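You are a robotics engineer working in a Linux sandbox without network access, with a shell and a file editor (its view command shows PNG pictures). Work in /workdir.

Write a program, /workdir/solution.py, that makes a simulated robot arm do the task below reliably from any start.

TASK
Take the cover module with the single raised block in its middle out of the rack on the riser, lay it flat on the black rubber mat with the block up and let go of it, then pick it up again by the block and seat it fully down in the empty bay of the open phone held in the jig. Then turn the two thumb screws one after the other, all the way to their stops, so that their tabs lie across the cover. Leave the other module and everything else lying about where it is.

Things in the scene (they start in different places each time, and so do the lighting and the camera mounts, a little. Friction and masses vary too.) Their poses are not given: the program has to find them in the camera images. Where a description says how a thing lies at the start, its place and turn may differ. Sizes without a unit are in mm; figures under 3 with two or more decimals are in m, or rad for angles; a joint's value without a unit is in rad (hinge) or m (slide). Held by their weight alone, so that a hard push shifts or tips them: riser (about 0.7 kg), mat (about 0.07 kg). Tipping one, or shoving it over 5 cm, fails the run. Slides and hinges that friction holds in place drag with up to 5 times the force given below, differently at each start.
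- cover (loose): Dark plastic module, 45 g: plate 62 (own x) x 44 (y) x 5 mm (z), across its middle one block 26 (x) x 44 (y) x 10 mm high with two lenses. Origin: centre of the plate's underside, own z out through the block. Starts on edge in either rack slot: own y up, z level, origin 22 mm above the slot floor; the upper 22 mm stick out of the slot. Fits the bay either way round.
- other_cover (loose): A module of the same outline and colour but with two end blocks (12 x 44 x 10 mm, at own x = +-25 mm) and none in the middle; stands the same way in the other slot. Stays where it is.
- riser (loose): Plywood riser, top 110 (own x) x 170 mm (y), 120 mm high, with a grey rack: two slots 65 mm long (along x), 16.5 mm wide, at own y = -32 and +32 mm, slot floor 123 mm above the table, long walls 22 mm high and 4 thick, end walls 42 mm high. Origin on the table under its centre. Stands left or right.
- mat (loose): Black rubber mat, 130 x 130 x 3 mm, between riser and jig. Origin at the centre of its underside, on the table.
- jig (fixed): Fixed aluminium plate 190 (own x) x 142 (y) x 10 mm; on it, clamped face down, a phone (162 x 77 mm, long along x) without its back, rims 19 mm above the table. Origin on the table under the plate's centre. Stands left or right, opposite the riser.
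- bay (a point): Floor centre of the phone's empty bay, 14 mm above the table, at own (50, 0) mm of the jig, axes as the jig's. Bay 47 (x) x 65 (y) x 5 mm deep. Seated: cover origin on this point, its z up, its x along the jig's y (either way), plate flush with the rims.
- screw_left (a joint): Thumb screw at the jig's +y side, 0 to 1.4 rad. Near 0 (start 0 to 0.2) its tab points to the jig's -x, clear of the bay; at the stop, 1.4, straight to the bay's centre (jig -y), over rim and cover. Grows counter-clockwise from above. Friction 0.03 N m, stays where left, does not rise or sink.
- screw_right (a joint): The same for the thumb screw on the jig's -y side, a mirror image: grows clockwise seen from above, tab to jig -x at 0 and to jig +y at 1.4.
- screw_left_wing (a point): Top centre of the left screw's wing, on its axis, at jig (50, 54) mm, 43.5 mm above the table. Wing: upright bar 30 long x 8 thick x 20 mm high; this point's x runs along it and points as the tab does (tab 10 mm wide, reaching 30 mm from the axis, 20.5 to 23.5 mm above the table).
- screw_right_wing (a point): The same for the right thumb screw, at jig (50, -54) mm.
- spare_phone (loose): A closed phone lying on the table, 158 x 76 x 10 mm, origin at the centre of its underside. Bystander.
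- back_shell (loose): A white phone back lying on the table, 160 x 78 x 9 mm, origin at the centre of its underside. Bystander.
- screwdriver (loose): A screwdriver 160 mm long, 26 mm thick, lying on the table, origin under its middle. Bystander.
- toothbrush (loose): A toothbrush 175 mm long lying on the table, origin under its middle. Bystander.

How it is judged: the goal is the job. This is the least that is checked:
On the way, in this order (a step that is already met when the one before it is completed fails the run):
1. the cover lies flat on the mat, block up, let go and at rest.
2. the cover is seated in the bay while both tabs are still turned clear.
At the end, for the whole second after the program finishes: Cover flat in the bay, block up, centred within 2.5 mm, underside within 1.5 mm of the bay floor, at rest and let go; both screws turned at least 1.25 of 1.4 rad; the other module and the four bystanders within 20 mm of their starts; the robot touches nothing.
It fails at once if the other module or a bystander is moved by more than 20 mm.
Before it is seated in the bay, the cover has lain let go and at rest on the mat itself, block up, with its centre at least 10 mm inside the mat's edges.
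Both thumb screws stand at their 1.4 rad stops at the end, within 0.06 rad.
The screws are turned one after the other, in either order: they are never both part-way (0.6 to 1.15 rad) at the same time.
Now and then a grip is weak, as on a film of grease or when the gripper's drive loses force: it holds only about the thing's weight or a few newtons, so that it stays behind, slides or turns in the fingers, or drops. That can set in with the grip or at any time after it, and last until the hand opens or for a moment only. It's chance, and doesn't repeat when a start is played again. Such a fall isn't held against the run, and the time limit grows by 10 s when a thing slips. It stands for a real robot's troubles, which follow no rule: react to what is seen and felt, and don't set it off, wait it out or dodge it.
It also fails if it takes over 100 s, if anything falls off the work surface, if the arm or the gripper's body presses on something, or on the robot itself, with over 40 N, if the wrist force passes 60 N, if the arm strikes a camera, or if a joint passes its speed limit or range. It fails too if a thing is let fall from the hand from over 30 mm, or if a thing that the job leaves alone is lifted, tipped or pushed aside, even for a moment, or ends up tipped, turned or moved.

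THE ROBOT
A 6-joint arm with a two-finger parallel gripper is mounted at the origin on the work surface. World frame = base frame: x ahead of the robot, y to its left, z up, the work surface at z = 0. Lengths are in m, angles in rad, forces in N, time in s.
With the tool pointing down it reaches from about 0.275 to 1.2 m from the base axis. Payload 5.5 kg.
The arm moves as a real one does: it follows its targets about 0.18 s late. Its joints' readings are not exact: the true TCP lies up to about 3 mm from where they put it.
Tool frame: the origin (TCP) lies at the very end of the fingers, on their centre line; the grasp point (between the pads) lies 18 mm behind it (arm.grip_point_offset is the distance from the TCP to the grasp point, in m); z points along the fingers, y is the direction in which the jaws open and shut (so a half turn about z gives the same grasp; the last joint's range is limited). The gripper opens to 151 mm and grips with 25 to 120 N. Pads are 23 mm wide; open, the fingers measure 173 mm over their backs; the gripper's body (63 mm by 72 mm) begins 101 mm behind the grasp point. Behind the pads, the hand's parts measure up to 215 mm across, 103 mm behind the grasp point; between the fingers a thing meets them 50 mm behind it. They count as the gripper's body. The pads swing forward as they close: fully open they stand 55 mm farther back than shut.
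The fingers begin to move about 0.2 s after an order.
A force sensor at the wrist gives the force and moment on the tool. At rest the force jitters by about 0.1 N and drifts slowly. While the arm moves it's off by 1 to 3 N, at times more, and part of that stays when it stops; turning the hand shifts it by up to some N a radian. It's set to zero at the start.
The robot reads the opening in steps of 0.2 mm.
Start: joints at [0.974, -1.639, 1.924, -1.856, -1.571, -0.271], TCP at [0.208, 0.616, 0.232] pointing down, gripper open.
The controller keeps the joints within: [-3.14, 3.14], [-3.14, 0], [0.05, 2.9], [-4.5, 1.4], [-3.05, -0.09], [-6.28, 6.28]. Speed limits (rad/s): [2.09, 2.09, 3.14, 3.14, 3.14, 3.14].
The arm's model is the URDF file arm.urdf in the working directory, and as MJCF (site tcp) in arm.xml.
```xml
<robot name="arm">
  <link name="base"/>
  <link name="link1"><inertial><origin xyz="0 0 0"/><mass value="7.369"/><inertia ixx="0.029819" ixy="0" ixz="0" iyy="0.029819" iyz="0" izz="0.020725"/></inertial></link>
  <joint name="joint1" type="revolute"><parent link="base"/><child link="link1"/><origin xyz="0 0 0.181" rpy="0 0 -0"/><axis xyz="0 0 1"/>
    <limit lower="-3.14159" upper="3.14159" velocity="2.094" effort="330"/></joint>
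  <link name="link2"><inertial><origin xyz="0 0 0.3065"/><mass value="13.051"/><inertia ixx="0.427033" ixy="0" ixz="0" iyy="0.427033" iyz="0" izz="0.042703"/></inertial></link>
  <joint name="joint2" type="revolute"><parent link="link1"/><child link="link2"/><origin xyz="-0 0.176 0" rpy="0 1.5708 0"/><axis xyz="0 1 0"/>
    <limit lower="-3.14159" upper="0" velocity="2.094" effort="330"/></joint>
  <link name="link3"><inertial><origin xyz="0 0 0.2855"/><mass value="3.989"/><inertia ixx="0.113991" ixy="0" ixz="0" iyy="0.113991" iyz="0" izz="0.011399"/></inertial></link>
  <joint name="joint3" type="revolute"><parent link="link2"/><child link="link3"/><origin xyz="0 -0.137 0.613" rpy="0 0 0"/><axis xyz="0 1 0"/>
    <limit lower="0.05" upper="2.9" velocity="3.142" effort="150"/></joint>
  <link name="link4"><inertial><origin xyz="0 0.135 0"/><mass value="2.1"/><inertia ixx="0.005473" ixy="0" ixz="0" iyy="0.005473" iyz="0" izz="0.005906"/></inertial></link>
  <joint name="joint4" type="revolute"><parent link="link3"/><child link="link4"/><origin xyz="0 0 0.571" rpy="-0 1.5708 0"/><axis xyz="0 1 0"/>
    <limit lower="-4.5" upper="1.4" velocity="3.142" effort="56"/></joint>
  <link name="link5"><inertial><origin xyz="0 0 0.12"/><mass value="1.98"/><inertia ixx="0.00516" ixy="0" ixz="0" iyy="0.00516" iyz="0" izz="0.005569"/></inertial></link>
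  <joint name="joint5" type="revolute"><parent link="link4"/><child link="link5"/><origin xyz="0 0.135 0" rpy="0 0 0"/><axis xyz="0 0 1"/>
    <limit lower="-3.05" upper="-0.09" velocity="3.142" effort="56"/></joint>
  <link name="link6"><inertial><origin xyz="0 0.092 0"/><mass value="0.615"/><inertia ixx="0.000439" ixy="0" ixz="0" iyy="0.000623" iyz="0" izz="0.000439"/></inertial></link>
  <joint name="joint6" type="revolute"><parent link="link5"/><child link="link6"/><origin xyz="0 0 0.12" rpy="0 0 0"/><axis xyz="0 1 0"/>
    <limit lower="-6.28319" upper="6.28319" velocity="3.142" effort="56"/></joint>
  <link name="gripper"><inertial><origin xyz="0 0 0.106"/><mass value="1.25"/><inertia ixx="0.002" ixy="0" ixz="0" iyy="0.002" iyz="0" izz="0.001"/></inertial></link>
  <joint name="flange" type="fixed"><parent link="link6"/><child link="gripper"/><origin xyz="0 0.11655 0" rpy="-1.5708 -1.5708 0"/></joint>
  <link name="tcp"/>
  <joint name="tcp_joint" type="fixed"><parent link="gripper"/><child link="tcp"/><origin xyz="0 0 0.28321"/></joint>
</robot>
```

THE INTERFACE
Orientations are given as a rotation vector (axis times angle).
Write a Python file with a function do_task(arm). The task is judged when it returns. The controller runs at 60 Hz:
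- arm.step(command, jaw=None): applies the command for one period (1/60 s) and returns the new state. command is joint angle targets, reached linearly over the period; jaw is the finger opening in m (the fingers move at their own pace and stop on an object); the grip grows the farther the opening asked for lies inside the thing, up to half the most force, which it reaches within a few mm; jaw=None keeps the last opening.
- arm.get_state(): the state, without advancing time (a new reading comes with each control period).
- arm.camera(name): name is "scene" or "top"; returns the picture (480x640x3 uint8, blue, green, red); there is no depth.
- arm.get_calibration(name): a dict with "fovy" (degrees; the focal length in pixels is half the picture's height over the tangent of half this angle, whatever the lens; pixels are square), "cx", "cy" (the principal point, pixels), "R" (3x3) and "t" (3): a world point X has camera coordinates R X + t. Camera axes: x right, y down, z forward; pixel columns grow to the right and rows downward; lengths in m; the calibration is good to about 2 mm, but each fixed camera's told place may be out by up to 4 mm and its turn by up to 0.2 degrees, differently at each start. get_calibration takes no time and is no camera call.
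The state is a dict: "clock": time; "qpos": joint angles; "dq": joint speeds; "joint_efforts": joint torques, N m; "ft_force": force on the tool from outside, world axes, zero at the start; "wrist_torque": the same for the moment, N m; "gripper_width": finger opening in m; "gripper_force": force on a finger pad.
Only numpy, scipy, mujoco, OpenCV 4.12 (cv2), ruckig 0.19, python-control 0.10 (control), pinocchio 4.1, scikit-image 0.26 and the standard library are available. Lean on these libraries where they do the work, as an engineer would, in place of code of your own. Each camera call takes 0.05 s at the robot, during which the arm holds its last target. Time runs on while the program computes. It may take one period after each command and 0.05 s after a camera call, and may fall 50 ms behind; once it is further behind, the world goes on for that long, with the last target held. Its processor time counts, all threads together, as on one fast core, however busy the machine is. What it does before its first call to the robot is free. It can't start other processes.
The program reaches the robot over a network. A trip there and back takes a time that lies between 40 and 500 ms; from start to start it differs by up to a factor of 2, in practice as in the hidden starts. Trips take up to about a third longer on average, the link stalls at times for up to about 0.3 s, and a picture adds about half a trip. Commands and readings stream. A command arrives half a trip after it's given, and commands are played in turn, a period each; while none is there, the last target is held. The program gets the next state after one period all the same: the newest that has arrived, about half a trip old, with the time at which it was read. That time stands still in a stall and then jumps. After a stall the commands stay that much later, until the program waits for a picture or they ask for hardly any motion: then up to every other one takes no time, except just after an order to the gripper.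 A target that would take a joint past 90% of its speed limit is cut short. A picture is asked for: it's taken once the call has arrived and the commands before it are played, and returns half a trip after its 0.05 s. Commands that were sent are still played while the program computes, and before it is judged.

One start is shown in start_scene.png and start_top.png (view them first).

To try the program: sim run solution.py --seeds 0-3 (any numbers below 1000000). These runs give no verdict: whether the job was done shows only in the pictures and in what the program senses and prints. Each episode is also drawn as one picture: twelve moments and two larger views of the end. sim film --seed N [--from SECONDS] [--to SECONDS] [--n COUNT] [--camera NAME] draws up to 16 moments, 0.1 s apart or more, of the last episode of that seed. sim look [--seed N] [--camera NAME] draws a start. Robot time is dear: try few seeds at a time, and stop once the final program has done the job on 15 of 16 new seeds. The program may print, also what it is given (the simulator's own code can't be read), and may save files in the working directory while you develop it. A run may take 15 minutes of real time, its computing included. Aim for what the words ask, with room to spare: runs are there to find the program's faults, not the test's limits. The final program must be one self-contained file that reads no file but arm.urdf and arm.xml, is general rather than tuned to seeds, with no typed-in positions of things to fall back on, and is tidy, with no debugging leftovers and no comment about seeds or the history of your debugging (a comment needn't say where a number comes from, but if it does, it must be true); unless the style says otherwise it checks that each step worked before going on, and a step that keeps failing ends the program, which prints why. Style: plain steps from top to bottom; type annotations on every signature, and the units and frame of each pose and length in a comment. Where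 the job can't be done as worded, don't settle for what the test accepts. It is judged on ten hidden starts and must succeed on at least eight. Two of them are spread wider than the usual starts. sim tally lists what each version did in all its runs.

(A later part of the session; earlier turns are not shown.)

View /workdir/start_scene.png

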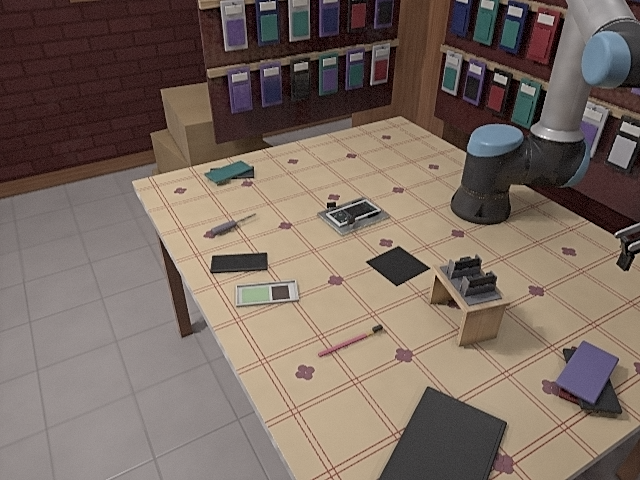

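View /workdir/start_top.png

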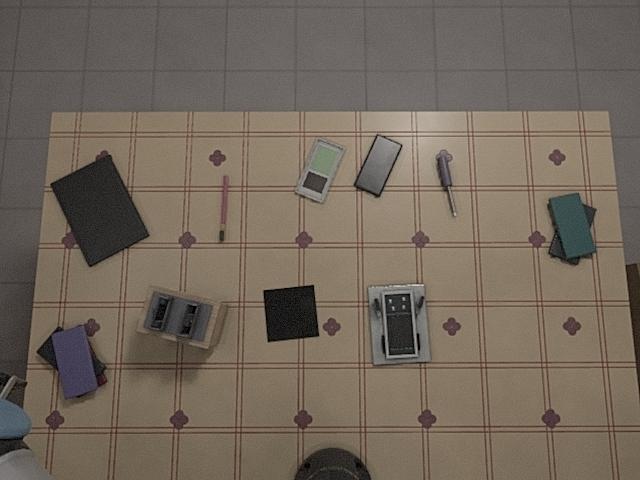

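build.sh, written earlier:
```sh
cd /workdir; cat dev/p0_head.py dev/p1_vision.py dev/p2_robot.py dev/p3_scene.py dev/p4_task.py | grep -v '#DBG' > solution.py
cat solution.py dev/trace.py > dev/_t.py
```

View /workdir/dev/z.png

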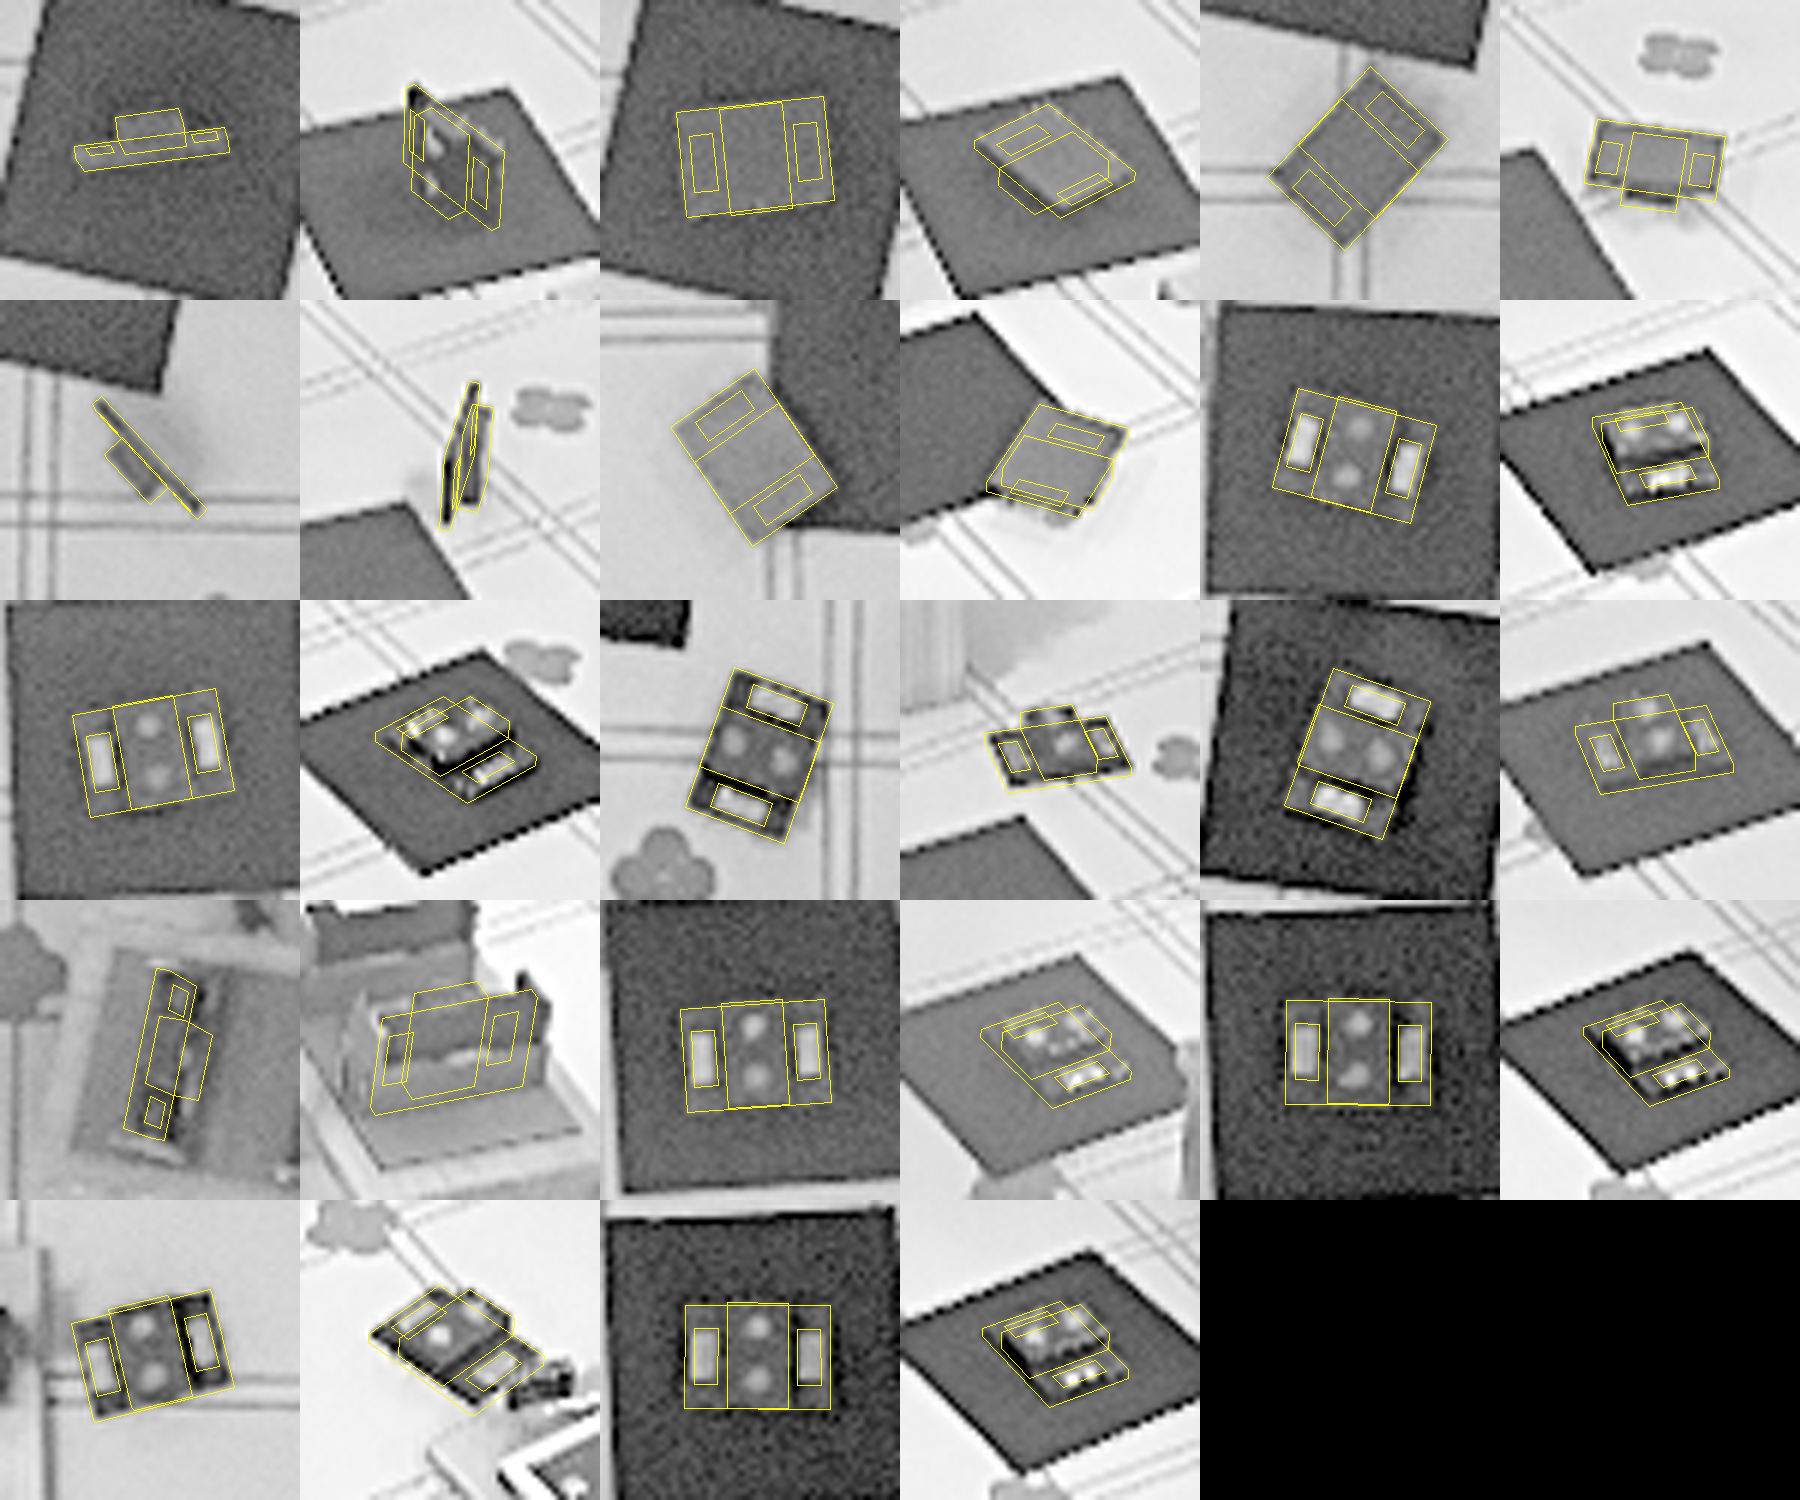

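```bash
cd /workdir; python - <<'E'
s=open('dev/p4_task.py').read()
s=s.replace('''    along: Array    # unit direction of the fingers
    across: Array   # unit direction of the jaws
    width: float    # m, the cover's size between the pads
    opening: float  # m, for coming and going
''','''    along: Array    # unit direction of the fingers
    across: Array   # unit direction of the jaws
    width: float    # m, the cover's size between the pads
    opening: float  # m, for coming and going
    overlap: float  # m that the cover can sag, when it is set down, before it leaves the pads
''')
for a,b in (("Z, 0.015, 0.042)",0.015),("-Y, X, 0.062, 0.080)",0.015),("X, 0.026, 0.052)",0.008),("X, 0.026, 0.046)",0.008),("Y, 0.044, 0.068)",0.008),("Y, 0.044, 0.064)",0.010),(" Z, X, 0.062, 0.080)",0.010),("X, 0.062, 0.082)",0.015)):
    assert s.count(a)==1,a; s=s.replace(a,a[:-1]+f", {b:.3f})")
a=s.index("def set_down"); b=s.index("def carry_to_mat")
s=s[:a]+'''def set_down(robot: Robot, goal: Array, grasp: Grasp) -> None:
    """Lower the held cover until it rests, near the TCP pose `goal`; let go and withdraw."""
    robot.check_hold()
    # Check the grip where the fingers still clear a fallen cover, and again where it can no longer fall out of them.
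    for height in (grasp.overlap + 0.005, grasp.overlap - 0.004):  # m
        robot.move(above(goal, height))
        robot.settle()
        robot.check_hold()
    free = robot.force()
    robot.jaw = grasp.width - 0.0008  # a light grip lets a cover that has sagged slide back when it lands early
    robot.move(above(goal, 0.003))
    robot.settle()
    if (robot.force() - free)[2] < 5:
        robot.feel(-Z, 0.006, 0.0011)
    robot.check_hold()
    robot.open_to(grasp.opening)
    robot.move(robot.target @ shift(z=-0.05))


'''+s[b:]
s=s.replace('''    free = robot.resting_force()
    if robot.feel(-Z, 0.0042''','''    free = robot.resting_force()
    robot.check_hold()
    if robot.feel(-Z, 0.0042''')
s=s.replace('''    if touch is None or abs((touch - seated)[2, 3] + plate_gap(0.036)) > 0.001:
        raise Mishap("the cover's plate is not flush with the rims")
    robot.move(above(seated, 0.035))
''','''    robot.move(above(seated, 0.035))
    if touch is None or abs((touch - seated)[2, 3] + plate_gap(0.036)) > 0.001:
        raise Mishap("the cover's plate is not flush with the rims")
''')
a=s.index("def fit_cover"); b=s.index("def turn_screw")
s=s[:a]+'''def seat_from_mat(robot: Robot, scene: Scene, seen: Array) -> Array:
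    """Pick the cover up and seat it; returns the bay's pose. If that fails with the cover in hand, put it back."""
    hold = pick_from_mat(robot, scene, seen)
    try:
        return seat(robot, scene, hold)
    except Mishap:
        if robot.holds():
            carry_to_mat(robot, scene, hold, BY_BLOCK, BLOCK_UP)
        raise


def fit_cover(robot: Robot, scene: Scene) -> Array:
    """Lay the cover on the mat, see that it lies there, and seat it; returns the bay's pose.

    After a mishap the job goes on from wherever the cameras find the cover.
    """
    stance, seen = ON_EDGE, scene.racked_cover()
    for _ in range(6):
        try:
            if lies_on_mat(scene, stance, seen):
                return seat_from_mat(robot, scene, seen)
            if lies_beside_riser(scene, seen):
                fetch_from_beside_riser(robot, scene, stance, seen)
            else:
                lay_on_mat(robot, scene, stance, seen)
        except Mishap as why:
            print(f"Looking for the cover again: {why}.")
            robot.open_to(robot.state["gripper_width"] + 0.012)
            robot.move(robot.target @ shift(z=-0.035))
        stance, seen = find_cover(robot, scene)
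    raise StepFailed("the cover is still not seated after repeated tries")


'''+s[b:]
s=s.replace('''def lay_on_mat(''','''def lies_beside_riser(scene: Scene, seen: Array) -> bool:
    """Whether a cover at this seen pose is down on the table, too near the riser for an upright hand."""
    return seen[2, 3] < 0.1 and np.linalg.norm(gap_to_riser(scene, seen)) < 0.075


def lay_on_mat(''')
rep=[('''    """The middle of the mat's top as the arm finds it. Its -y points outwards and past the riser: the way the hand can lean."""''','''    """Pose of the middle of the mat's top, as the arm finds it.

    Its -y points away from the robot and past the riser: the way in which the hand has room to lean.
    """'''),
('''    """A cover lying flat is the same either way round: of the two matching holds, the one the hand turns less far for."""
    return min((hold, turn(Z, np.pi) @ hold), key=lambda twin: np.linalg.norm(difference(cover @ twin, robot.target)[3:]))''','''    """A flat cover is the same either way round: the hold, or its twin, that is the shorter turn to a cover pose."""
    return min((hold, turn(Z, np.pi) @ hold),
               key=lambda twin: np.linalg.norm(difference(cover @ twin, robot.target)[3:]))'''),
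('''; returns the grasp's TCP pose in the cover's frame."""''','''; returns the hold."""'''),
('''    """Grip the cover, closing at `speed` m/s; returns the TCP pose in its frame, and how far it was from its expected place (m, world)."""''','''    """Grip the cover, closing at `speed` m/s; returns the hold, and how far off the cover was (m, world axes)."""'''),
('''    """With the TCP at the BY_BLOCK grasp and the fingers at an opening: from the fingertips down to the plate. Both in m."""''','''    """Height (m) of the fingertips over the plate, with the TCP at the BY_BLOCK grasp and an opening in m."""'''),
('''    """Like take, for a cover lying block up. The fingertips first feel for its plate, so the error includes the height."""''','''    """Like take, for a cover lying block up. The fingertips feel for its plate, so the error includes the height."""'''),
('''    """Lift the gripped cover and put it on the middle of the mat; `stance` is its pose in the mat spot's frame. Returns its pose."""''','''    """Lift the gripped cover and put it on the mat, at the pose `stance` in the mat spot's frame; returns its pose."""'''),
('''    past_riser = np.linalg.norm(np.linspace(start[:2, 3], goal[:2, 3], 20)[:-6] - scene.riser[:2, 3], axis=1).min() < 0.15
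''','''    way = np.linspace(start[:2, 3], goal[:2, 3], 20)[:-6]  # world x, y in m, short of the mat
    past_riser = np.linalg.norm(way - scene.riser[:2, 3], axis=1).min() < 0.15
'''),
('''    """Give the cover on the mat a quarter turn into a new stance, by a half turn of the leaning hand; returns its pose."""''','''    """Roll the cover on the mat a quarter turn into a new stance, by a half spin of the leaning hand; returns its pose."""'''),
('''    """Move a cover that has fallen next to the riser onto the mat as it lies, with the hand leaning away from the riser."""''','''    """Move a cover that has fallen next to the riser onto the mat as it lies, the hand leaning away from the riser."""'''),
('''    grasp = replace(grasp, tip=tuple(grasp.tip - 4 * grasp.along), along=np.cos(lean) * grasp.along - np.sin(lean) * sideways)''','''    grasp = replace(grasp, tip=tuple(grasp.tip - 4 * grasp.along),  # 4 mm higher, for the pads' low corner
                    along=np.cos(lean) * grasp.along - np.sin(lean) * sideways)'''),
('''then grip it by the block; returns the TCP pose in its frame.''','''then grip it by the block; returns the hold.'''),
('''    hold = shorter_turn(robot, bay, turn(Z, np.pi / 2) @ hold)  # from here on the cover's axes are named as the bay's
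    corner = np.array([-0.022, 0.031, 0.0])                     # m, the corner that dips, in those axes
    tilted = turn(Y, -0.12) @ turn(X, -0.13) @ shift(*-corner) @ hold
    start = bay @ shift(corner[0] + 0.0045, corner[1] - 0.0055, 0.007) @ tilted
''','''    hold = shorter_turn(robot, bay, turn(Z, np.pi / 2) @ hold)  # from here on the cover's axes are named as the bay's
    corner = np.array([-0.022, 0.031, 0.0])                     # m, the corner that dips, in those axes
    tilted = turn(Y, -0.12) @ turn(X, -0.13) @ shift(*-corner) @ hold  # TCP pose from that corner, in the bay's axes
    start = bay @ shift(corner[0] + 0.0045, corner[1] - 0.0055, 0.007) @ tilted  # well inside, 2 mm above the rims
'''),
('''    for axis, lead in ((0, 0.0016), (1, 0.002)):''','''    for axis, lead in ((0, 0.0016), (1, 0.002)):  # the hand is softer sideways, so it may lead by more (m)'''),
('''    seated = bay @ hold
    robot.move(above(seated, 0.0062))
''','''    seated = bay @ hold  # TCP pose with the cover on the bay's floor
    robot.move(above(seated, 0.0062))  # level, just above the rims
'''),
('''    hand = robot.nearer(turn(Z, yaw_of(bay) + side * (0.1 - SCREW_STOP - np.pi / 2)) @ turn(X, np.pi))
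''','''    heading = yaw_of(bay) + side * (0.1 - SCREW_STOP - np.pi / 2)  # world, rad: the wing at a screw angle of 0.1 rad
    hand = robot.nearer(turn(Z, heading) @ turn(X, np.pi))
'''),
('''    """Put the held cover into the bay and let go; returns the bay's pose as found by touch.
''','''    """Put the held cover into the bay and let go; returns the pose of the bay's floor centre, as found by touch.
'''),
('''            if moment > 0.35 or reached > SCREW_STOP + 0.5:''','''            if moment > STOP_MOMENT or reached > SCREW_STOP + 0.5:'''),
('''        if moment > 0.35 and reached > SCREW_STOP + 0.1:  # the play lets the hand lead the wing by up to 0.3 rad''','''        if moment > STOP_MOMENT and reached > SCREW_STOP + 0.1:  # with the play, the hand leads the wing by 0.3 rad'''),
('''SCREW_STOP = 1.4  # rad
''','''SCREW_STOP = 1.4    # rad
STOP_MOMENT = 0.35  # N m, more than twice what a screw's friction can take
'''),
('''    hold, error = take(robot, cover, BY_TOP_EDGE, 0.012)
    if stance is ON_EDGE:
''','''    hold, error = take(robot, cover, BY_TOP_EDGE, 0.012)  # slowly, as the riser is easily pushed
    if stance is ON_EDGE:  # then the pose came straight from the camera
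'''),
('''    The grip that gets it out of the rack has a finger under its plate, so it cannot be laid flat from there.
    It is stood on the mat first, and then rolled over by its block.''','''    The grip that gets it out of the rack would leave a finger under its plate if it were laid flat.
    So it is stood on the mat first, and then rolled over by its block.'''),
]
for a,b in rep:
    assert s.count(a)==1,a; s=s.replace(a,b)
open('dev/p4_task.py','w').write(s)
s=open('dev/p0_head.py').read()
s=s.replace('''unless a comment names another frame.
''','''unless a comment names another frame. A hold is the
TCP's pose in the frame of the cover that it holds. A seen pose is a pose as the top camera gives it;
Scene.reach adds the few mm by which touch has shown that to be off.

The steps are at the end of the file, in do_task.
''')
open('dev/p0_head.py','w').write(s)
E
sh dev/build.sh; awk 'length>120{print FILENAME": "FNR": "$0}' dev/p[0-4]_{head,vision,robot,scene,task}.py 2>/dev/null; ls dev/p*_*.py; sed -n 279,600p solution.py
```

```bash
cd /workdir; sed -i 's/range(3)/range(2)/' dev/cap.py; sim run dev/cap.py --seeds 20-49 > dev/cap.log; awk '/^seed/{s=$2; sub(":","",s)} /FILE/{print "mv "$2" data/s"s".pkl"}' dev/cap.log | sh
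cat > dev/t8.py <<'E'
import sys,pickle; sys.path.insert(0,'dev')
from t3 import *
import t3
_am=np.argmin; _mt=cv2.matchTemplate; _sp=t3.search_plan
def sp(name,layers,size,span):
    maps=[]
    def mt(*a): maps.append(_mt(*a)); return maps[-1]
    cv2.matchTemplate=mt; p=_sp(name,layers,size,span); cv2.matchTemplate=_mt
    m=np.array(maps).reshape(-1,len(layers),*maps[0].shape).mean(1).max(0); r,c=np.unravel_index(m.argmax(),m.shape); b=m.max(); m[max(r-12,0):r+12,max(c-12,0):c+12]=0
    sc_.append(f'{name} {b:.2f}/{m.max():.2f}'); return p
t3.search_plan=sp
for s in range(int(sys.argv[1]),int(sys.argv[2])):
    d=pickle.load(open(f'data/s{s}.pkl','rb')); V=[make_view(d[n][:2],d['cal'][n]) for n in('top','scene')]
    rec=[]; sc_=[]; o=V[1].origin
    def am(x,*a,**k): rec.append(np.array(x)); return _am(x,*a,**k)
    np.argmin=am; sc=survey(R(V)); np.argmin=_am
    print(s,sc.layout,np.sort(rec[0]-rec[0].min())[1].round(),*sc_,[(np.r_[p[:2,3]*1000,np.degrees(yaw_of(p))]).round().astype(int).tolist() for p in(sc.riser,sc.mat,sc.jig)],((V[1].origin-o)*1000).round()[:2])
E
export OMP_NUM_THREADS=1; (python dev/t8.py 0 17 > dev/a & python dev/t8.py 17 34 >dev/b & python dev/t8.py 34 50 >dev/c; wait); cat dev/a dev/b dev/c
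```

```text
dev/p1_vision.py: 53:             boxes += [Box("module", (-31, 31), plate, (123, 167))] + [Box("module", x, block, (123, 167)) for x in blocks]
dev/p1_vision.py: 138:     """Ray-cast a shape: the share each kind of face has in each pixel (the background first), and the world point seen."""
dev/p1_vision.py: 171: def fit(views: list[View], windows: list[tuple[Array, Array]], pose: Array, shape: list[Box], rounds: int) -> tuple[Array, float]:
dev/p1_vision.py: 189:             down, right = ((np.gradient(drawn, axis=axis) + detail(np.gradient(shares[..., :1], axis=axis) * backdrop))[mask]
dev/p2_robot.py: 75:         """The force on the fingertips in N, world axes. The part across the tool is taken from the quieter moment reading."""
dev/p2_robot.py: 109:             self.follow(lambda s: shift(*(start[:3, 3] + s * step[:3])) @ turn(step[3:], s) @ shift(*-start[:3, 3]) @ start)
dev/p2_robot.py: 137:         """Close at `speed` m/s until a pad meets a thing `width` m wide, and centre the hand on it; returns that move (m, world)."""
dev/p2_robot.py: 173:         """Of a TCP pose and its half-turned twin, the one that is a shorter turn away, with a bias towards unwinding the wrist."""
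dev/p3_scene.py: 45:     jig, _ = min((fit([top], [window], jig @ turn(Z, half), JIG_SHAPE, 3) for half in (0, np.pi)), key=lambda result: result[1])
dev/p3_scene.py: 57:     side.origin = side.origin + np.median(disagreements, axis=0)[:3, 3]  # bring the scene camera into line with the top one
dev/p3_scene.py: 96:     full, empty = ([fit([view], [part], scene.riser, riser_shape(*scene.layout, with_cover), 4) for view, part in zip(views, window)]
dev/p3_scene.py: 114:     DBG.append([([a is t[0] for a in (BLOCK_UP,BLOCK_DOWN,ON_EDGE)].index(True),round(t[2])) for t in trials]); DBG.append(spot.round(3))  #DBG
dev/p4_task.py: 131:     """Roll the cover on the mat a quarter turn into a new stance, by a half spin of the leaning hand; returns its pose."""
dev/p0_head.py
dev/p1_try.py
dev/p1_vision.py
dev/p2_robot.py
dev/p2_robot0.py
dev/p3_scene.py
dev/p4_task.py

PERIOD = 1 / 60  # s
JOINT_SPEEDS = np.array([2.09, 2.09, 3.14, 3.14, 3.14, 3.14])  # rad/s
FINGER_LINK = 0.080  # m, radius of the arc on which the pads swing
FINGER_FLEX = 7e-5   # m by which the opening reads low for each N on a pad
SQUEEZE = 0.0022     # m by which a grip is ordered too narrow, for about 25 N
TOOL_LENGTH = 0.283  # m from the force sensor to the TCP


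def pad_setback(opening: float) -> float:
    """How far the fingertips stand behind the TCP at an opening, both in m."""
    return FINGER_LINK - float(np.sqrt(FINGER_LINK ** 2 - opening ** 2 / 4))


class Robot:
    """The arm and its hand, commanded by TCP poses."""

    def __init__(self, arm: Any) -> None:
        self.arm = arm
        self.model = mujoco.MjModel.from_xml_path("arm.xml")
        self.data = mujoco.MjData(self.model)
        self.state = arm.get_state()
        self.joints = np.array(self.state["qpos"])  # last commanded joint angles
        self.target = self.forward(self.joints)     # last commanded TCP pose
        self.jaw = self.state["gripper_width"]      # last commanded opening, m
        self.home = self.target                     # TCP pose from which the arm hides nothing from the cameras

    def forward(self, joints: Array) -> Array:
        """TCP pose at the given joint angles."""
        self.data.qpos[:] = joints
        mujoco.mj_kinematics(self.model, self.data)
        pose = shift(*self.data.site("tcp").xpos)
        pose[:3, :3] = self.data.site("tcp").xmat.reshape(3, 3)
        return pose

    def inverse(self, pose: Array, joints: Array) -> Array:
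        """Joint angles for a TCP pose, found from nearby joint angles."""
        jacobian = np.zeros((6, 6))
        for _ in range(30):
            error = difference(pose, self.forward(joints))
            if np.abs(error).max() < 1e-6:
                if np.all(np.abs(joints - self.model.jnt_range.mean(1)) < np.ptp(self.model.jnt_range, axis=1) / 2):
                    return joints
                break
            mujoco.mj_comPos(self.model, self.data)
            mujoco.mj_jacSite(self.model, self.data, jacobian[:3], jacobian[3:], self.model.site("tcp").id)
            joints = joints + np.linalg.solve(jacobian, error)
        raise StepFailed(f"the arm cannot reach {pose[:3, 3].round(3)}")

    def tcp(self) -> Array:
        """The newest measured TCP pose."""
        return self.forward(self.state["qpos"])

    def tick(self, pose: Array | None = None) -> None:
        """Command a TCP pose, or hold the last one, for one period."""
        if pose is not None:
            self.joints, self.target = self.inverse(pose, self.joints), pose
        self.state = self.arm.step(self.joints, jaw=self.jaw)

    def wait(self, done: Callable[[], bool], limit: float) -> bool:
        """Hold still until a condition is met or `limit` s have passed; says whether it was met."""
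        for _ in range(round(limit / PERIOD)):
            if done():
                return True
            self.tick()
        return done()

    def settle(self) -> None:
        """Wait for the arm to catch up with its target."""
        self.wait(lambda: np.abs(difference(self.target, self.tcp()) / ([3e-4] * 3 + [3e-3] * 3)).max() < 1, 1.3)

    def force(self) -> Array:
        """The force on the fingertips in N, world axes. The part across the tool is taken from the quieter moment reading."""
        along = self.target[:3, 2]
        return along * (self.state["ft_force"] @ along) + np.cross(self.state["wrist_torque"], along) / TOOL_LENGTH

    def resting_force(self) -> Array:
        """The same force once the arm has come to rest, averaged over a few readings."""
        self.settle()
        readings = []
        for _ in range(5):
            self.tick()
            readings.append(self.force())
        return np.mean(readings, axis=0)

    def follow(self, path: Callable[[float], Array]) -> None:
        """Run along TCP poses path(0) to path(1) as briskly as the joints and a held thing allow."""
        poses = [path(s) for s in np.linspace(0, 1, 13)]
        joints = [self.joints]
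        for pose in poses[1:]:
            joints.append(self.inverse(pose, joints[-1]))
        length = np.linalg.norm(np.diff([pose[:3, 3] for pose in poses], axis=0), axis=1).sum() + 1e-4
        sweep = (12 * np.abs(np.diff(joints, axis=0)) / JOINT_SPEEDS).max() + 1e-4  # s at the speed limits
        wanted, profile = ruckig.InputParameter(1), ruckig.Trajectory(1)
        wanted.current_position, wanted.target_position = [0.0], [1.0]
        wanted.max_velocity = [min(0.7 / length, 0.7 / sweep)]
        wanted.max_acceleration = [min(2.0 / length, 2.6 / sweep)]
        wanted.max_jerk = [10 * wanted.max_acceleration[0]]
        ruckig.Ruckig(1).calculate(wanted, profile)
        for time in np.arange(PERIOD, profile.duration + PERIOD, PERIOD):
            self.tick(path(profile.at_time(min(time, profile.duration))[0][0]))

    def move(self, *goals: Array) -> None:
        """Go to each TCP pose in turn, in straight lines."""
        for goal in goals:
            start, step = self.target, difference(goal, self.target)
            self.follow(lambda s: shift(*(start[:3, 3] + s * step[:3])) @ turn(step[3:], s) @ shift(*-start[:3, 3]) @ start)

    def feel(self, direction: Array, distance: float, lead: float, limit: float = 2.2) -> Array | None:
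        """Creep along a world direction until it takes `limit` N; the TCP pose there, or None after `distance` m.

        The arm is stiff and the link slow, so the target is never more than `lead` m ahead of the last
        measured pose. That bounds the force, also when the link stalls.
        """
        rest, start, travel = self.resting_force(), self.target, 0.0
        origin = self.tcp()[:3, 3]
        for _ in range(round((2 + 0.6 * distance / lead) / PERIOD)):
            gone = (self.tcp()[:3, 3] - origin) @ direction
            if (rest - self.force()) @ direction > limit:
                self.tick(shift(*(direction * (gone - 0.0007))) @ start)
                return shift(*(direction * gone)) @ start
            if gone > distance:
                break
            travel = max(travel, min(travel + lead / 0.28 * PERIOD, gone + lead, distance + 0.0005))
            self.tick(shift(*(direction * travel)) @ start)
        return None

    def open_to(self, opening: float) -> None:
        """Bring the fingers to an opening (m)."""
        self.jaw = opening
        if not self.wait(lambda: abs(self.state["gripper_width"] - opening) < 0.002, 2.5):
            raise StepFailed(f"the fingers do not reach an opening of {opening * 1000:.0f} mm")

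    def centre_on(self, width: float, speed: float) -> Array:
        """Close at `speed` m/s until a pad meets a thing `width` m wide, and centre the hand on it; returns that move (m, world)."""
        rest, pose = self.resting_force(), self.target
        across = pose[:3, 1]
        for _ in range(round(((self.jaw - width) / speed + 0.8) / PERIOD)):
            push, spare = (self.force() - rest) @ across, self.state["gripper_width"] - width
            if spare < 0.001:
                break
            if self.state["gripper_force"] > 0.02 and abs(push) > 0.08:
                move = np.sign(push) * spare / 2 * across
                self.move(shift(*move) @ pose)
                return move
            self.jaw = max(self.jaw - speed * PERIOD, width)
            self.tick()
        return np.zeros(3)

    def grip(self, width: float) -> None:
        """Close the fingers on a thing `width` m wide and check that it is between them."""
        while self.jaw > width - SQUEEZE:
            self.jaw = max(self.jaw - 0.04 * PERIOD, width - SQUEEZE)
            self.tick()
        self.tick(self.target @ shift(z=pad_setback(width - SQUEEZE) - pad_setback(width)))
        self.wait(lambda: self.state["gripper_force"] > 12 and self.state["gripper_width"] < width, 0.8)
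        gap = self.state["gripper_width"] + FINGER_FLEX * self.state["gripper_force"]
        if not self.holds() or abs(gap - width) > 0.002:
            raise Mishap(f"the pads do not meet the cover {width * 1000:.0f} mm apart")

    def holds(self) -> bool:
        """Whether the pads press on something; a brief loss of contact does not count."""
        return self.wait(lambda: self.state["gripper_force"] > 0.02, 0.3)

    def check_hold(self) -> None:
        """Fail unless the gripped cover is still between the fingers."""
        if not self.holds():
            raise Mishap("the cover has slipped out of the fingers")

    def nearer(self, pose: Array) -> Array:
        """Of a TCP pose and its half-turned twin, the one that is a shorter turn away, with a bias towards unwinding the wrist."""
        return min((pose, pose @ turn(Z, np.pi)),
                   key=lambda twin: abs(difference(twin, self.target)[3:] @ twin[:3, 2] + 0.2 * self.joints[5]))

    def look(self, frames: int) -> list[View]:
        """The top and the scene camera's views, each averaged over some frames."""
        return [make_view([self.arm.camera(name) for _ in range(frames)], self.arm.get_calibration(name))
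                for name in ("top", "scene")]


# ---------------------------------------------------------------- finding the things

# The cover's three stable stances, as poses over the point of support under its middle.
BLOCK_UP = np.eye(4)
BLOCK_DOWN = shift(z=0.015) @ turn(Y, np.pi)
ON_EDGE = shift(y=0.0075, z=0.022) @ turn(X, np.pi / 2)  # the block points along -y
MAT_TOP = 0.003  # m above the table
TRAVEL_HEIGHT = 0.215  # m, TCP height at which the hand, and a cover in it, clear the rack


@dataclass
class Scene:
    """The things' poses as the top camera sees them."""
    views: list[View]  # the top and the scene camera's first pictures
    riser: Array
    mat: Array
    jig: Array
    layout: tuple[int, int]  # the cover's slot and the way its block points, as in riser_shape
    offset: Array  # m, world axes: from where the camera sees a thing to where the arm finds it by touch

    def racked_cover(self) -> Array:
        """The cover's pose while it stands in its slot."""
        slot, facing = self.layout
        return self.riser @ shift(0, 0.032 * slot, 0.123) @ turn(Z, 0 if facing < 0 else np.pi) @ ON_EDGE

    def reach(self, pose: Array) -> Array:
        """Where the arm finds a thing that is seen at a pose."""
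        return shift(*self.offset) @ pose


def survey(robot: Robot) -> Scene:
    """Find mat, jig and riser, and which slot holds the cover and which way its block points."""
    top, side = views = robot.look(2)
    rack = [(-42, 42, -70, 70, -1)]
    phone = [(-81, 81, -38.5, 38.5, 0.3), (-75, 73.5, -32.5, 32.5, -1)]
    shade, warmth = cv2.split(top.plan(0.018))
    mat = search_plan("mat", [(top.plan(MAT_TOP)[..., 0], [(-65, 65, -65, 65, -1)])], 0.19, np.pi / 2)
    jig = search_plan("jig", [(shade, phone), (warmth, [(-95, 95, -71, 71, -1)])], 0.22, np.pi)
    riser = search_plan("riser", [(view.plan(0.123)[..., 1], rack) for view in views], 0.18, np.pi)

    mat = refine(top, mat, MAT_SHAPE)
    jig = refine(top, jig, JIG_SHAPE)
    window = window_round(top, jig, JIG_SHAPE)
    jig, _ = min((fit([top], [window], jig @ turn(Z, half), JIG_SHAPE, 3) for half in (0, np.pi)), key=lambda result: result[1])

    layouts = [(slot, facing) for slot in (1, -1) for facing in (1, -1)]
    fits = []
    for view in views:
        pose = refine(view, riser, riser_shape(1, -1))
        window = window_round(view, pose, riser_shape(1, -1)[2:], 2)
        fits.append([fit([view], [window], pose, riser_shape(*layout), 3) for layout in layouts])
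    best = int(np.argmin(np.sum([[misfit for _, misfit in row] for row in fits], axis=0)))
    riser, riser_from_side = (row[best][0] for row in fits)

    disagreements = [riser - riser_from_side, mat - refine(side, mat, MAT_SHAPE), jig - refine(side, jig, JIG_SHAPE)]
    side.origin = side.origin + np.median(disagreements, axis=0)[:3, 3]  # bring the scene camera into line with the top one
    return Scene(views, riser, mat, jig, layouts[best], np.zeros(3))



def support_height(scene: Scene, points: Array) -> float:
    """Height (m) of the highest surface of table, mat or jig under any of some world points (m)."""
    height = 0.0
    for pose, shape in ((scene.mat, MAT_SHAPE), (scene.jig, JIG_SHAPE)):
        x, y, _ = 1000 * ((points - pose[:3, 3]) @ pose[:3, :3]).T
        for box in shape:
            if box.paint != "wing" and np.any((box.x[0] < x) & (x < box.x[1]) & (box.y[0] < y) & (y < box.y[1])):
                height = max(height, box.z[1] / 1000)
    return height


def changed_spot(scene: Scene, top: View) -> Array:
    """World point (m) where the top picture shows most that is new and not table-coloured, away from the rack."""
    now, before = (cv2.GaussianBlur(image, (0, 0), 0.8) for image in (top.picture, top.backdrop))
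    near = np.ones((3, 3), np.uint8)  # edges that have moved by a pixel do not count
    change = np.maximum(np.maximum(now - cv2.dilate(before, near), cv2.erode(before, near) - now).max(2) - 0.02, 0)
    pixels = top.project(np.dstack([PLAN_X, PLAN_Y, np.full_like(PLAN_X, 0.015)])).astype(np.float32)
    warmth = top.plan(0.015)[..., 1]
    window, mask = window_round(top, scene.riser, riser_shape(*scene.layout)[1:])
    change[window[mask][:, 1], window[mask][:, 0]] = 0
    change = np.minimum(cv2.remap(change, pixels, None, cv2.INTER_LINEAR), 0.25)
    change *= np.where(warmth < 0.75 * np.median(warmth), 1, 0.1)
    change = cv2.GaussianBlur(change, (0, 0), 0.02 / PLAN_STEP)
    if change.max() < 0.011:
        raise StepFailed("the cover is neither in its slot nor to be seen on the table")
    row, column = np.unravel_index(np.argmax(change), change.shape)
    return np.array([PLAN_X[row, column], PLAN_Y[row, column], 0.015])


def locate_cover(scene: Scene, views: list[View]) -> tuple[Array, Array]:
    """The cover's stance, and its pose as the cameras see it, from fresh views."""
    views = [replace(first, picture=view.picture) for first, view in zip(scene.views, views)]
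    window = [window_round(view, scene.riser, riser_shape(*scene.layout)[2:], 2) for view in views]
    full, empty = ([fit([view], [part], scene.riser, riser_shape(*scene.layout, with_cover), 4) for view, part in zip(views, window)]
                   for with_cover in (True, False))
    if full[0][1] + full[1][1] < empty[0][1] + empty[1][1]:
        scene.riser = full[0][0]
        return ON_EDGE, scene.racked_cover()

    views = [replace(view, backdrop=first.picture + np.median(view.picture - first.picture, axis=(0, 1)))
             for first, view in zip(scene.views, views)]
    spot = changed_spot(scene, views[0])
    base = above(shift(*spot[:2]), support_height(scene, spot[None]))
    windows = [window_round(view, base, [Box("reach", (-40, 40), (-40, 40), (0, 44))], 1) for view in views]
    yaws = np.arange(12) * np.pi / 6
    trials = [(stance, base @ turn(Z, yaw) @ stance, 0.0) for stance in (BLOCK_UP, BLOCK_DOWN) for yaw in yaws[:6]]
    trials += [(ON_EDGE, base @ turn(Z, yaw) @ shift(y=y) @ ON_EDGE, 0.0) for yaw in yaws for y in (-0.006, 0.006)]
    for keep, rounds in ((len(trials), 2), (12, 3), (4, 5)):
        trials = [(stance, *fit(views, windows, pose, COVER_SHAPE, rounds)) for stance, pose, _ in trials[:keep]]
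        trials.sort(key=lambda trial: trial[2])
    stance, pose, _ = trials[0]
    pose, _ = fit(views[:1], windows[:1], pose, COVER_SHAPE, 4)  # like all other poses, as the top camera sees it
    footprint = 0.8 * COVER_SHAPE[0].corners() @ pose[:3, :3].T + pose[:3, 3]
    return stance, above(pose, support_height(scene, np.vstack([footprint, spot])) - base[2, 3])


def find_cover(robot: Robot, scene: Scene) -> tuple[Array, Array]:
    """Take the arm out of the cameras' way and look for the cover; returns its stance and its pose as seen."""
    home = robot.nearer(robot.home)
    upright = home.copy()
    upright[:3, 3] = *robot.target[:2, 3], TRAVEL_HEIGHT
    robot.move(upright, home)
    robot.settle()
    return locate_cover(scene, robot.look(2))


# ---------------------------------------------------------------- handling the cover

@dataclass(frozen=True)
class Grasp:
    """A way to hold the cover, given in the cover's own frame."""
    tip: tuple[float, float, float]  # mm, the middle between the closed fingertips
    along: Array    # unit direction of the fingers
    across: Array   # unit direction of the jaws
    width: float    # m, the cover's size between the pads
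    opening: float  # m, for coming and going
    overlap: float  # m that the cover can sag, when it is set down, before it leaves the pads

    def pose(self) -> Array:
        """The TCP pose in the cover's frame."""
        pose = shift(*(np.array(self.tip) / 1000 + self.along * pad_setback(self.width)))
        pose[:3, :3] = np.c_[np.cross(self.across, self.along), self.across, self.along]
```

```text
0 (-1, -1) 448.0 mat 0.96/0.63 jig 0.88/0.64 riser 0.88/0.56 [[488, 348, -17], [528, 106, 8], [475, -151, 8]] [-1.  0.]
1 (1, -1) 253.0 mat 0.97/0.74 jig 0.83/0.67 riser 0.87/0.55 [[452, -204, 15], [474, 74, -4], [502, 352, -3]] [-10.  -2.]
2 (1, -1) 376.0 mat 0.97/0.66 jig 0.87/0.67 riser 0.86/0.54 [[524, 216, -14], [577, -36, -2], [527, -291, -15]] [ 3. -5.]
3 (-1, -1) 88.0 mat 0.97/0.72 jig 0.84/0.63 riser 0.88/0.65 [[504, -289, 3], [557, -25, -2], [535, 232, -12]] [-3. -5.]
4 (1, -1) 413.0 mat 0.97/0.70 jig 0.88/0.68 riser 0.79/0.55 [[510, 186, -15], [484, -62, -2], [445, -348, -11]] [4. 4.]
5 (-1, -1) 290.0 mat 0.96/0.67 jig 0.88/0.67 riser 0.84/0.57 [[639, 207, 10], [587, -30, 10], [579, -308, -17]] [-2.  7.]
6 (1, -1) 336.0 mat 0.98/0.66 jig 0.87/0.60 riser 0.85/0.51 [[582, 351, -4], [559, 76, -11], [597, -164, -6]] [-4.  1.]
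7 (-1, -1) 253.0 mat 0.98/0.68 jig 0.86/0.66 riser 0.89/0.58 [[481, -190, -9], [544, 49, -6], [543, 341, 11]] [ 1. -4.]
8 (-1, -1) 188.0 mat 0.96/0.67 jig 0.85/0.67 riser 0.85/0.60 [[452, 287, 9], [482, -12, -7], [475, -273, -4]] [-5. -0.]
9 (1, -1) 143.0 mat 0.95/0.66 jig 0.83/0.68 riser 0.82/0.55 [[535, -274, 15], [534, -14, 3], [553, 278, 3]] [ 3. -3.]
10 (1, -1) 378.0 mat 0.95/0.73 jig 0.85/0.68 riser 0.81/0.57 [[533, 236, -12], [542, -1, 2], [458, -295, 12]] [-4. -5.]
11 (1, -1) 305.0 mat 0.97/0.73 jig 0.86/0.67 riser 0.82/0.50 [[555, 312, -16], [618, 43, 3], [527, -195, -13]] [-7.  2.]
12 (-1, -1) 249.0 mat 0.97/0.74 jig 0.87/0.65 riser 0.76/0.55 [[477, -223, -11], [570, 35, -9], [499, 341, -14]] [-6. -0.]
13 (1, -1) 140.0 mat 0.98/0.67 jig 0.77/0.68 riser 0.83/0.58 [[485, -248, -13], [560, 21, -5], [501, 282, 2]] [7. 4.]
14 (-1, -1) 273.0 mat 0.96/0.67 jig 0.85/0.63 riser 0.84/0.59 [[522, -214, 12], [559, 58, 3], [570, 306, 7]] [-3. -7.]
15 (1, -1) 405.0 mat 0.96/0.73 jig 0.85/0.63 riser 0.88/0.68 [[420, 310, -16], [459, 41, 1], [379, -254, -5]] [-2. -5.]
16 (-1, -1) 244.0 mat 0.98/0.66 jig 0.87/0.66 riser 0.78/0.57 [[483, -228, -5], [543, 48, -8], [508, 321, 12]] [-3. -2.]
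17 (-1, -1) 157.0 mat 0.97/0.68 jig 0.86/0.67 riser 0.84/0.56 [[493, 279, -4], [428, 21, -10], [398, -239, 4]] [-6.  2.]
18 (1, -1) 337.0 mat 0.96/0.63 jig 0.87/0.64 riser 0.84/0.64 [[493, -212, -14], [456, 42, 9], [466, 325, 3]] [-3. -7.]
19 (1, -1) 279.0 mat 0.97/0.66 jig 0.88/0.61 riser 0.74/0.58 [[456, -360, -15], [557, -90, -2], [496, 178, 1]] [3. 1.]
20 (-1, -1) 113.0 mat 0.98/0.68 jig 0.88/0.66 riser 0.77/0.69 [[510, -386, 1], [558, -94, -4], [525, 164, 17]] [ 0. -6.]
21 (-1, -1) 402.0 mat 0.97/0.68 jig 0.86/0.66 riser 0.87/0.59 [[584, 294, -14], [587, 12, 11], [539, -218, -13]] [ 2. -0.]
22 (1, -1) 314.0 mat 0.97/0.66 jig 0.85/0.69 riser 0.89/0.56 [[396, -197, 5], [451, 49, -1], [419, 294, 11]] [-1. -5.]
23 (1, -1) 477.0 mat 0.97/0.58 jig 0.87/0.61 riser 0.84/0.59 [[516, 349, -14], [508, 74, -10], [481, -170, -10]] [-0. -6.]
24 (1, 1) 8.0 mat 0.94/0.72 jig 0.82/0.69 riser 0.87/0.60 [[547, -255, 0], [612, 13, 10], [553, 264, -14]] [-6. -1.]
25 (-1, -1) 307.0 mat 0.97/0.69 jig 0.84/0.60 riser 0.86/0.58 [[436, 325, -4], [459, 97, -3], [390, -193, 10]] [-3. -3.]
26 (1, -1) 320.0 mat 0.98/0.70 jig 0.86/0.66 riser 0.84/0.60 [[451, 199, 8], [436, -52, 10], [451, -314, -11]] [-6. -6.]
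27 (-1, -1) 172.0 mat 0.98/0.66 jig 0.87/0.63 riser 0.86/0.58 [[551, -299, -7], [594, -52, 8], [559, 207, -10]] [-2. -9.]
28 (-1, -1) 349.0 mat 0.98/0.65 jig 0.85/0.64 riser 0.83/0.58 [[547, 213, -16], [554, -78, 7], [439, -344, 16]] [-2. -6.]
29 (1, -1) 544.0 mat 0.97/0.67 jig 0.88/0.64 riser 0.91/0.56 [[545, 274, -8], [581, 22, 11], [524, -278, -4]] [-3. -1.]
30 (-1, -1) 399.0 mat 0.96/0.68 jig 0.78/0.66 riser 0.85/0.54 [[423, 177, 3], [472, -93, 9], [448, -329, -13]] [-6. -3.]
31 (1, -1) 315.0 mat 0.97/0.69 jig 0.87/0.66 riser 0.77/0.64 [[473, 351, 16], [477, 95, -2], [412, -150, -9]] [3. 5.]
32 (-1, -1) 104.0 mat 0.97/0.71 jig 0.83/0.70 riser 0.82/0.54 [[592, -292, -7], [615, -57, 3], [570, 219, 6]] [5. 7.]
33 (-1, -1) 262.0 mat 0.98/0.67 jig 0.86/0.68 riser 0.85/0.59 [[520, -222, -8], [557, 40, -9], [535, 319, 1]] [ 2. -3.]
34 (-1, -1) 235.0 mat 0.97/0.73 jig 0.87/0.62 riser 0.84/0.55 [[409, 294, 5], [515, 28, 6], [428, -238, 14]] [-0. -1.]
35 (-1, -1) 2.0 mat 0.98/0.70 jig 0.86/0.62 riser 0.82/0.52 [[446, -380, 15], [567, -78, 11], [498, 173, 14]] [-0.  6.]
36 (-1, -1) 407.0 mat 0.96/0.64 jig 0.86/0.61 riser 0.86/0.58 [[570, 269, -3], [584, 2, 3], [590, -256, 13]] [-1. -8.]
37 (-1, -1) 89.0 mat 0.97/0.69 jig 0.85/0.69 riser 0.81/0.52 [[391, -377, 8], [418, -96, -6], [457, 163, -15]] [3. 1.]
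38 (-1, -1) 322.0 mat 0.98/0.72 jig 0.83/0.65 riser 0.86/0.71 [[437, 221, 5], [452, -45, 5], [453, -318, 0]] [8. 3.]
39 (1, -1) 231.0 mat 0.96/0.67 jig 0.89/0.64 riser 0.82/0.62 [[381, -340, -7], [433, -79, -7], [404, 177, -9]] [-0. -3.]
40 (1, -1) 102.0 mat 0.97/0.72 jig 0.82/0.67 riser 0.86/0.68 [[444, -287, -15], [488, -59, 3], [476, 229, -6]] [-6. -6.]
41 (1, -1) 369.0 mat 0.95/0.65 jig 0.86/0.60 riser 0.86/0.54 [[630, 292, 11], [610, 24, -4], [589, -258, 4]] [0. 6.]
42 (1, -1) 343.0 mat 0.97/0.69 jig 0.84/0.65 riser 0.85/0.53 [[601, 232, 7], [584, -35, 3], [503, -272, 10]] [-0.  0.]
43 (-1, -1) 289.0 mat 0.97/0.66 jig 0.85/0.65 riser 0.89/0.55 [[532, 145, 12], [527, -79, -5], [495, -376, -8]] [-4. -1.]
44 (1, -1) 440.0 mat 0.97/0.64 jig 0.88/0.65 riser 0.90/0.65 [[481, 307, 16], [544, 72, 10], [455, -192, -5]] [-3. -4.]
45 (-1, -1) 340.0 mat 0.98/0.67 jig 0.86/0.65 riser 0.87/0.56 [[556, 193, 11], [579, -68, 5], [519, -325, 3]] [ 2. -5.]
46 (1, -1) 458.0 mat 0.96/0.68 jig 0.88/0.65 riser 0.84/0.64 [[528, 350, 5], [525, 122, 7], [501, -178, 9]] [-2. -2.]
47 (-1, -1) 412.0 mat 0.97/0.66 jig 0.87/0.69 riser 0.89/0.57 [[462, 167, -14], [424, -101, 1], [455, -385, 13]] [-3.  4.]
48 (-1, -1) 356.0 mat 0.97/0.70 jig 0.88/0.67 riser 0.89/0.63 [[454, 160, 7], [454, -124, -1], [450, -355, 1]] [ 2. -1.]
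49 (-1, -1) 387.0 mat 0.96/0.68 jig 0.86/0.69 riser 0.89/0.57 [[512, 250, 4], [506, -3, -2], [510, -307, 17]] [-2. -3.]
```

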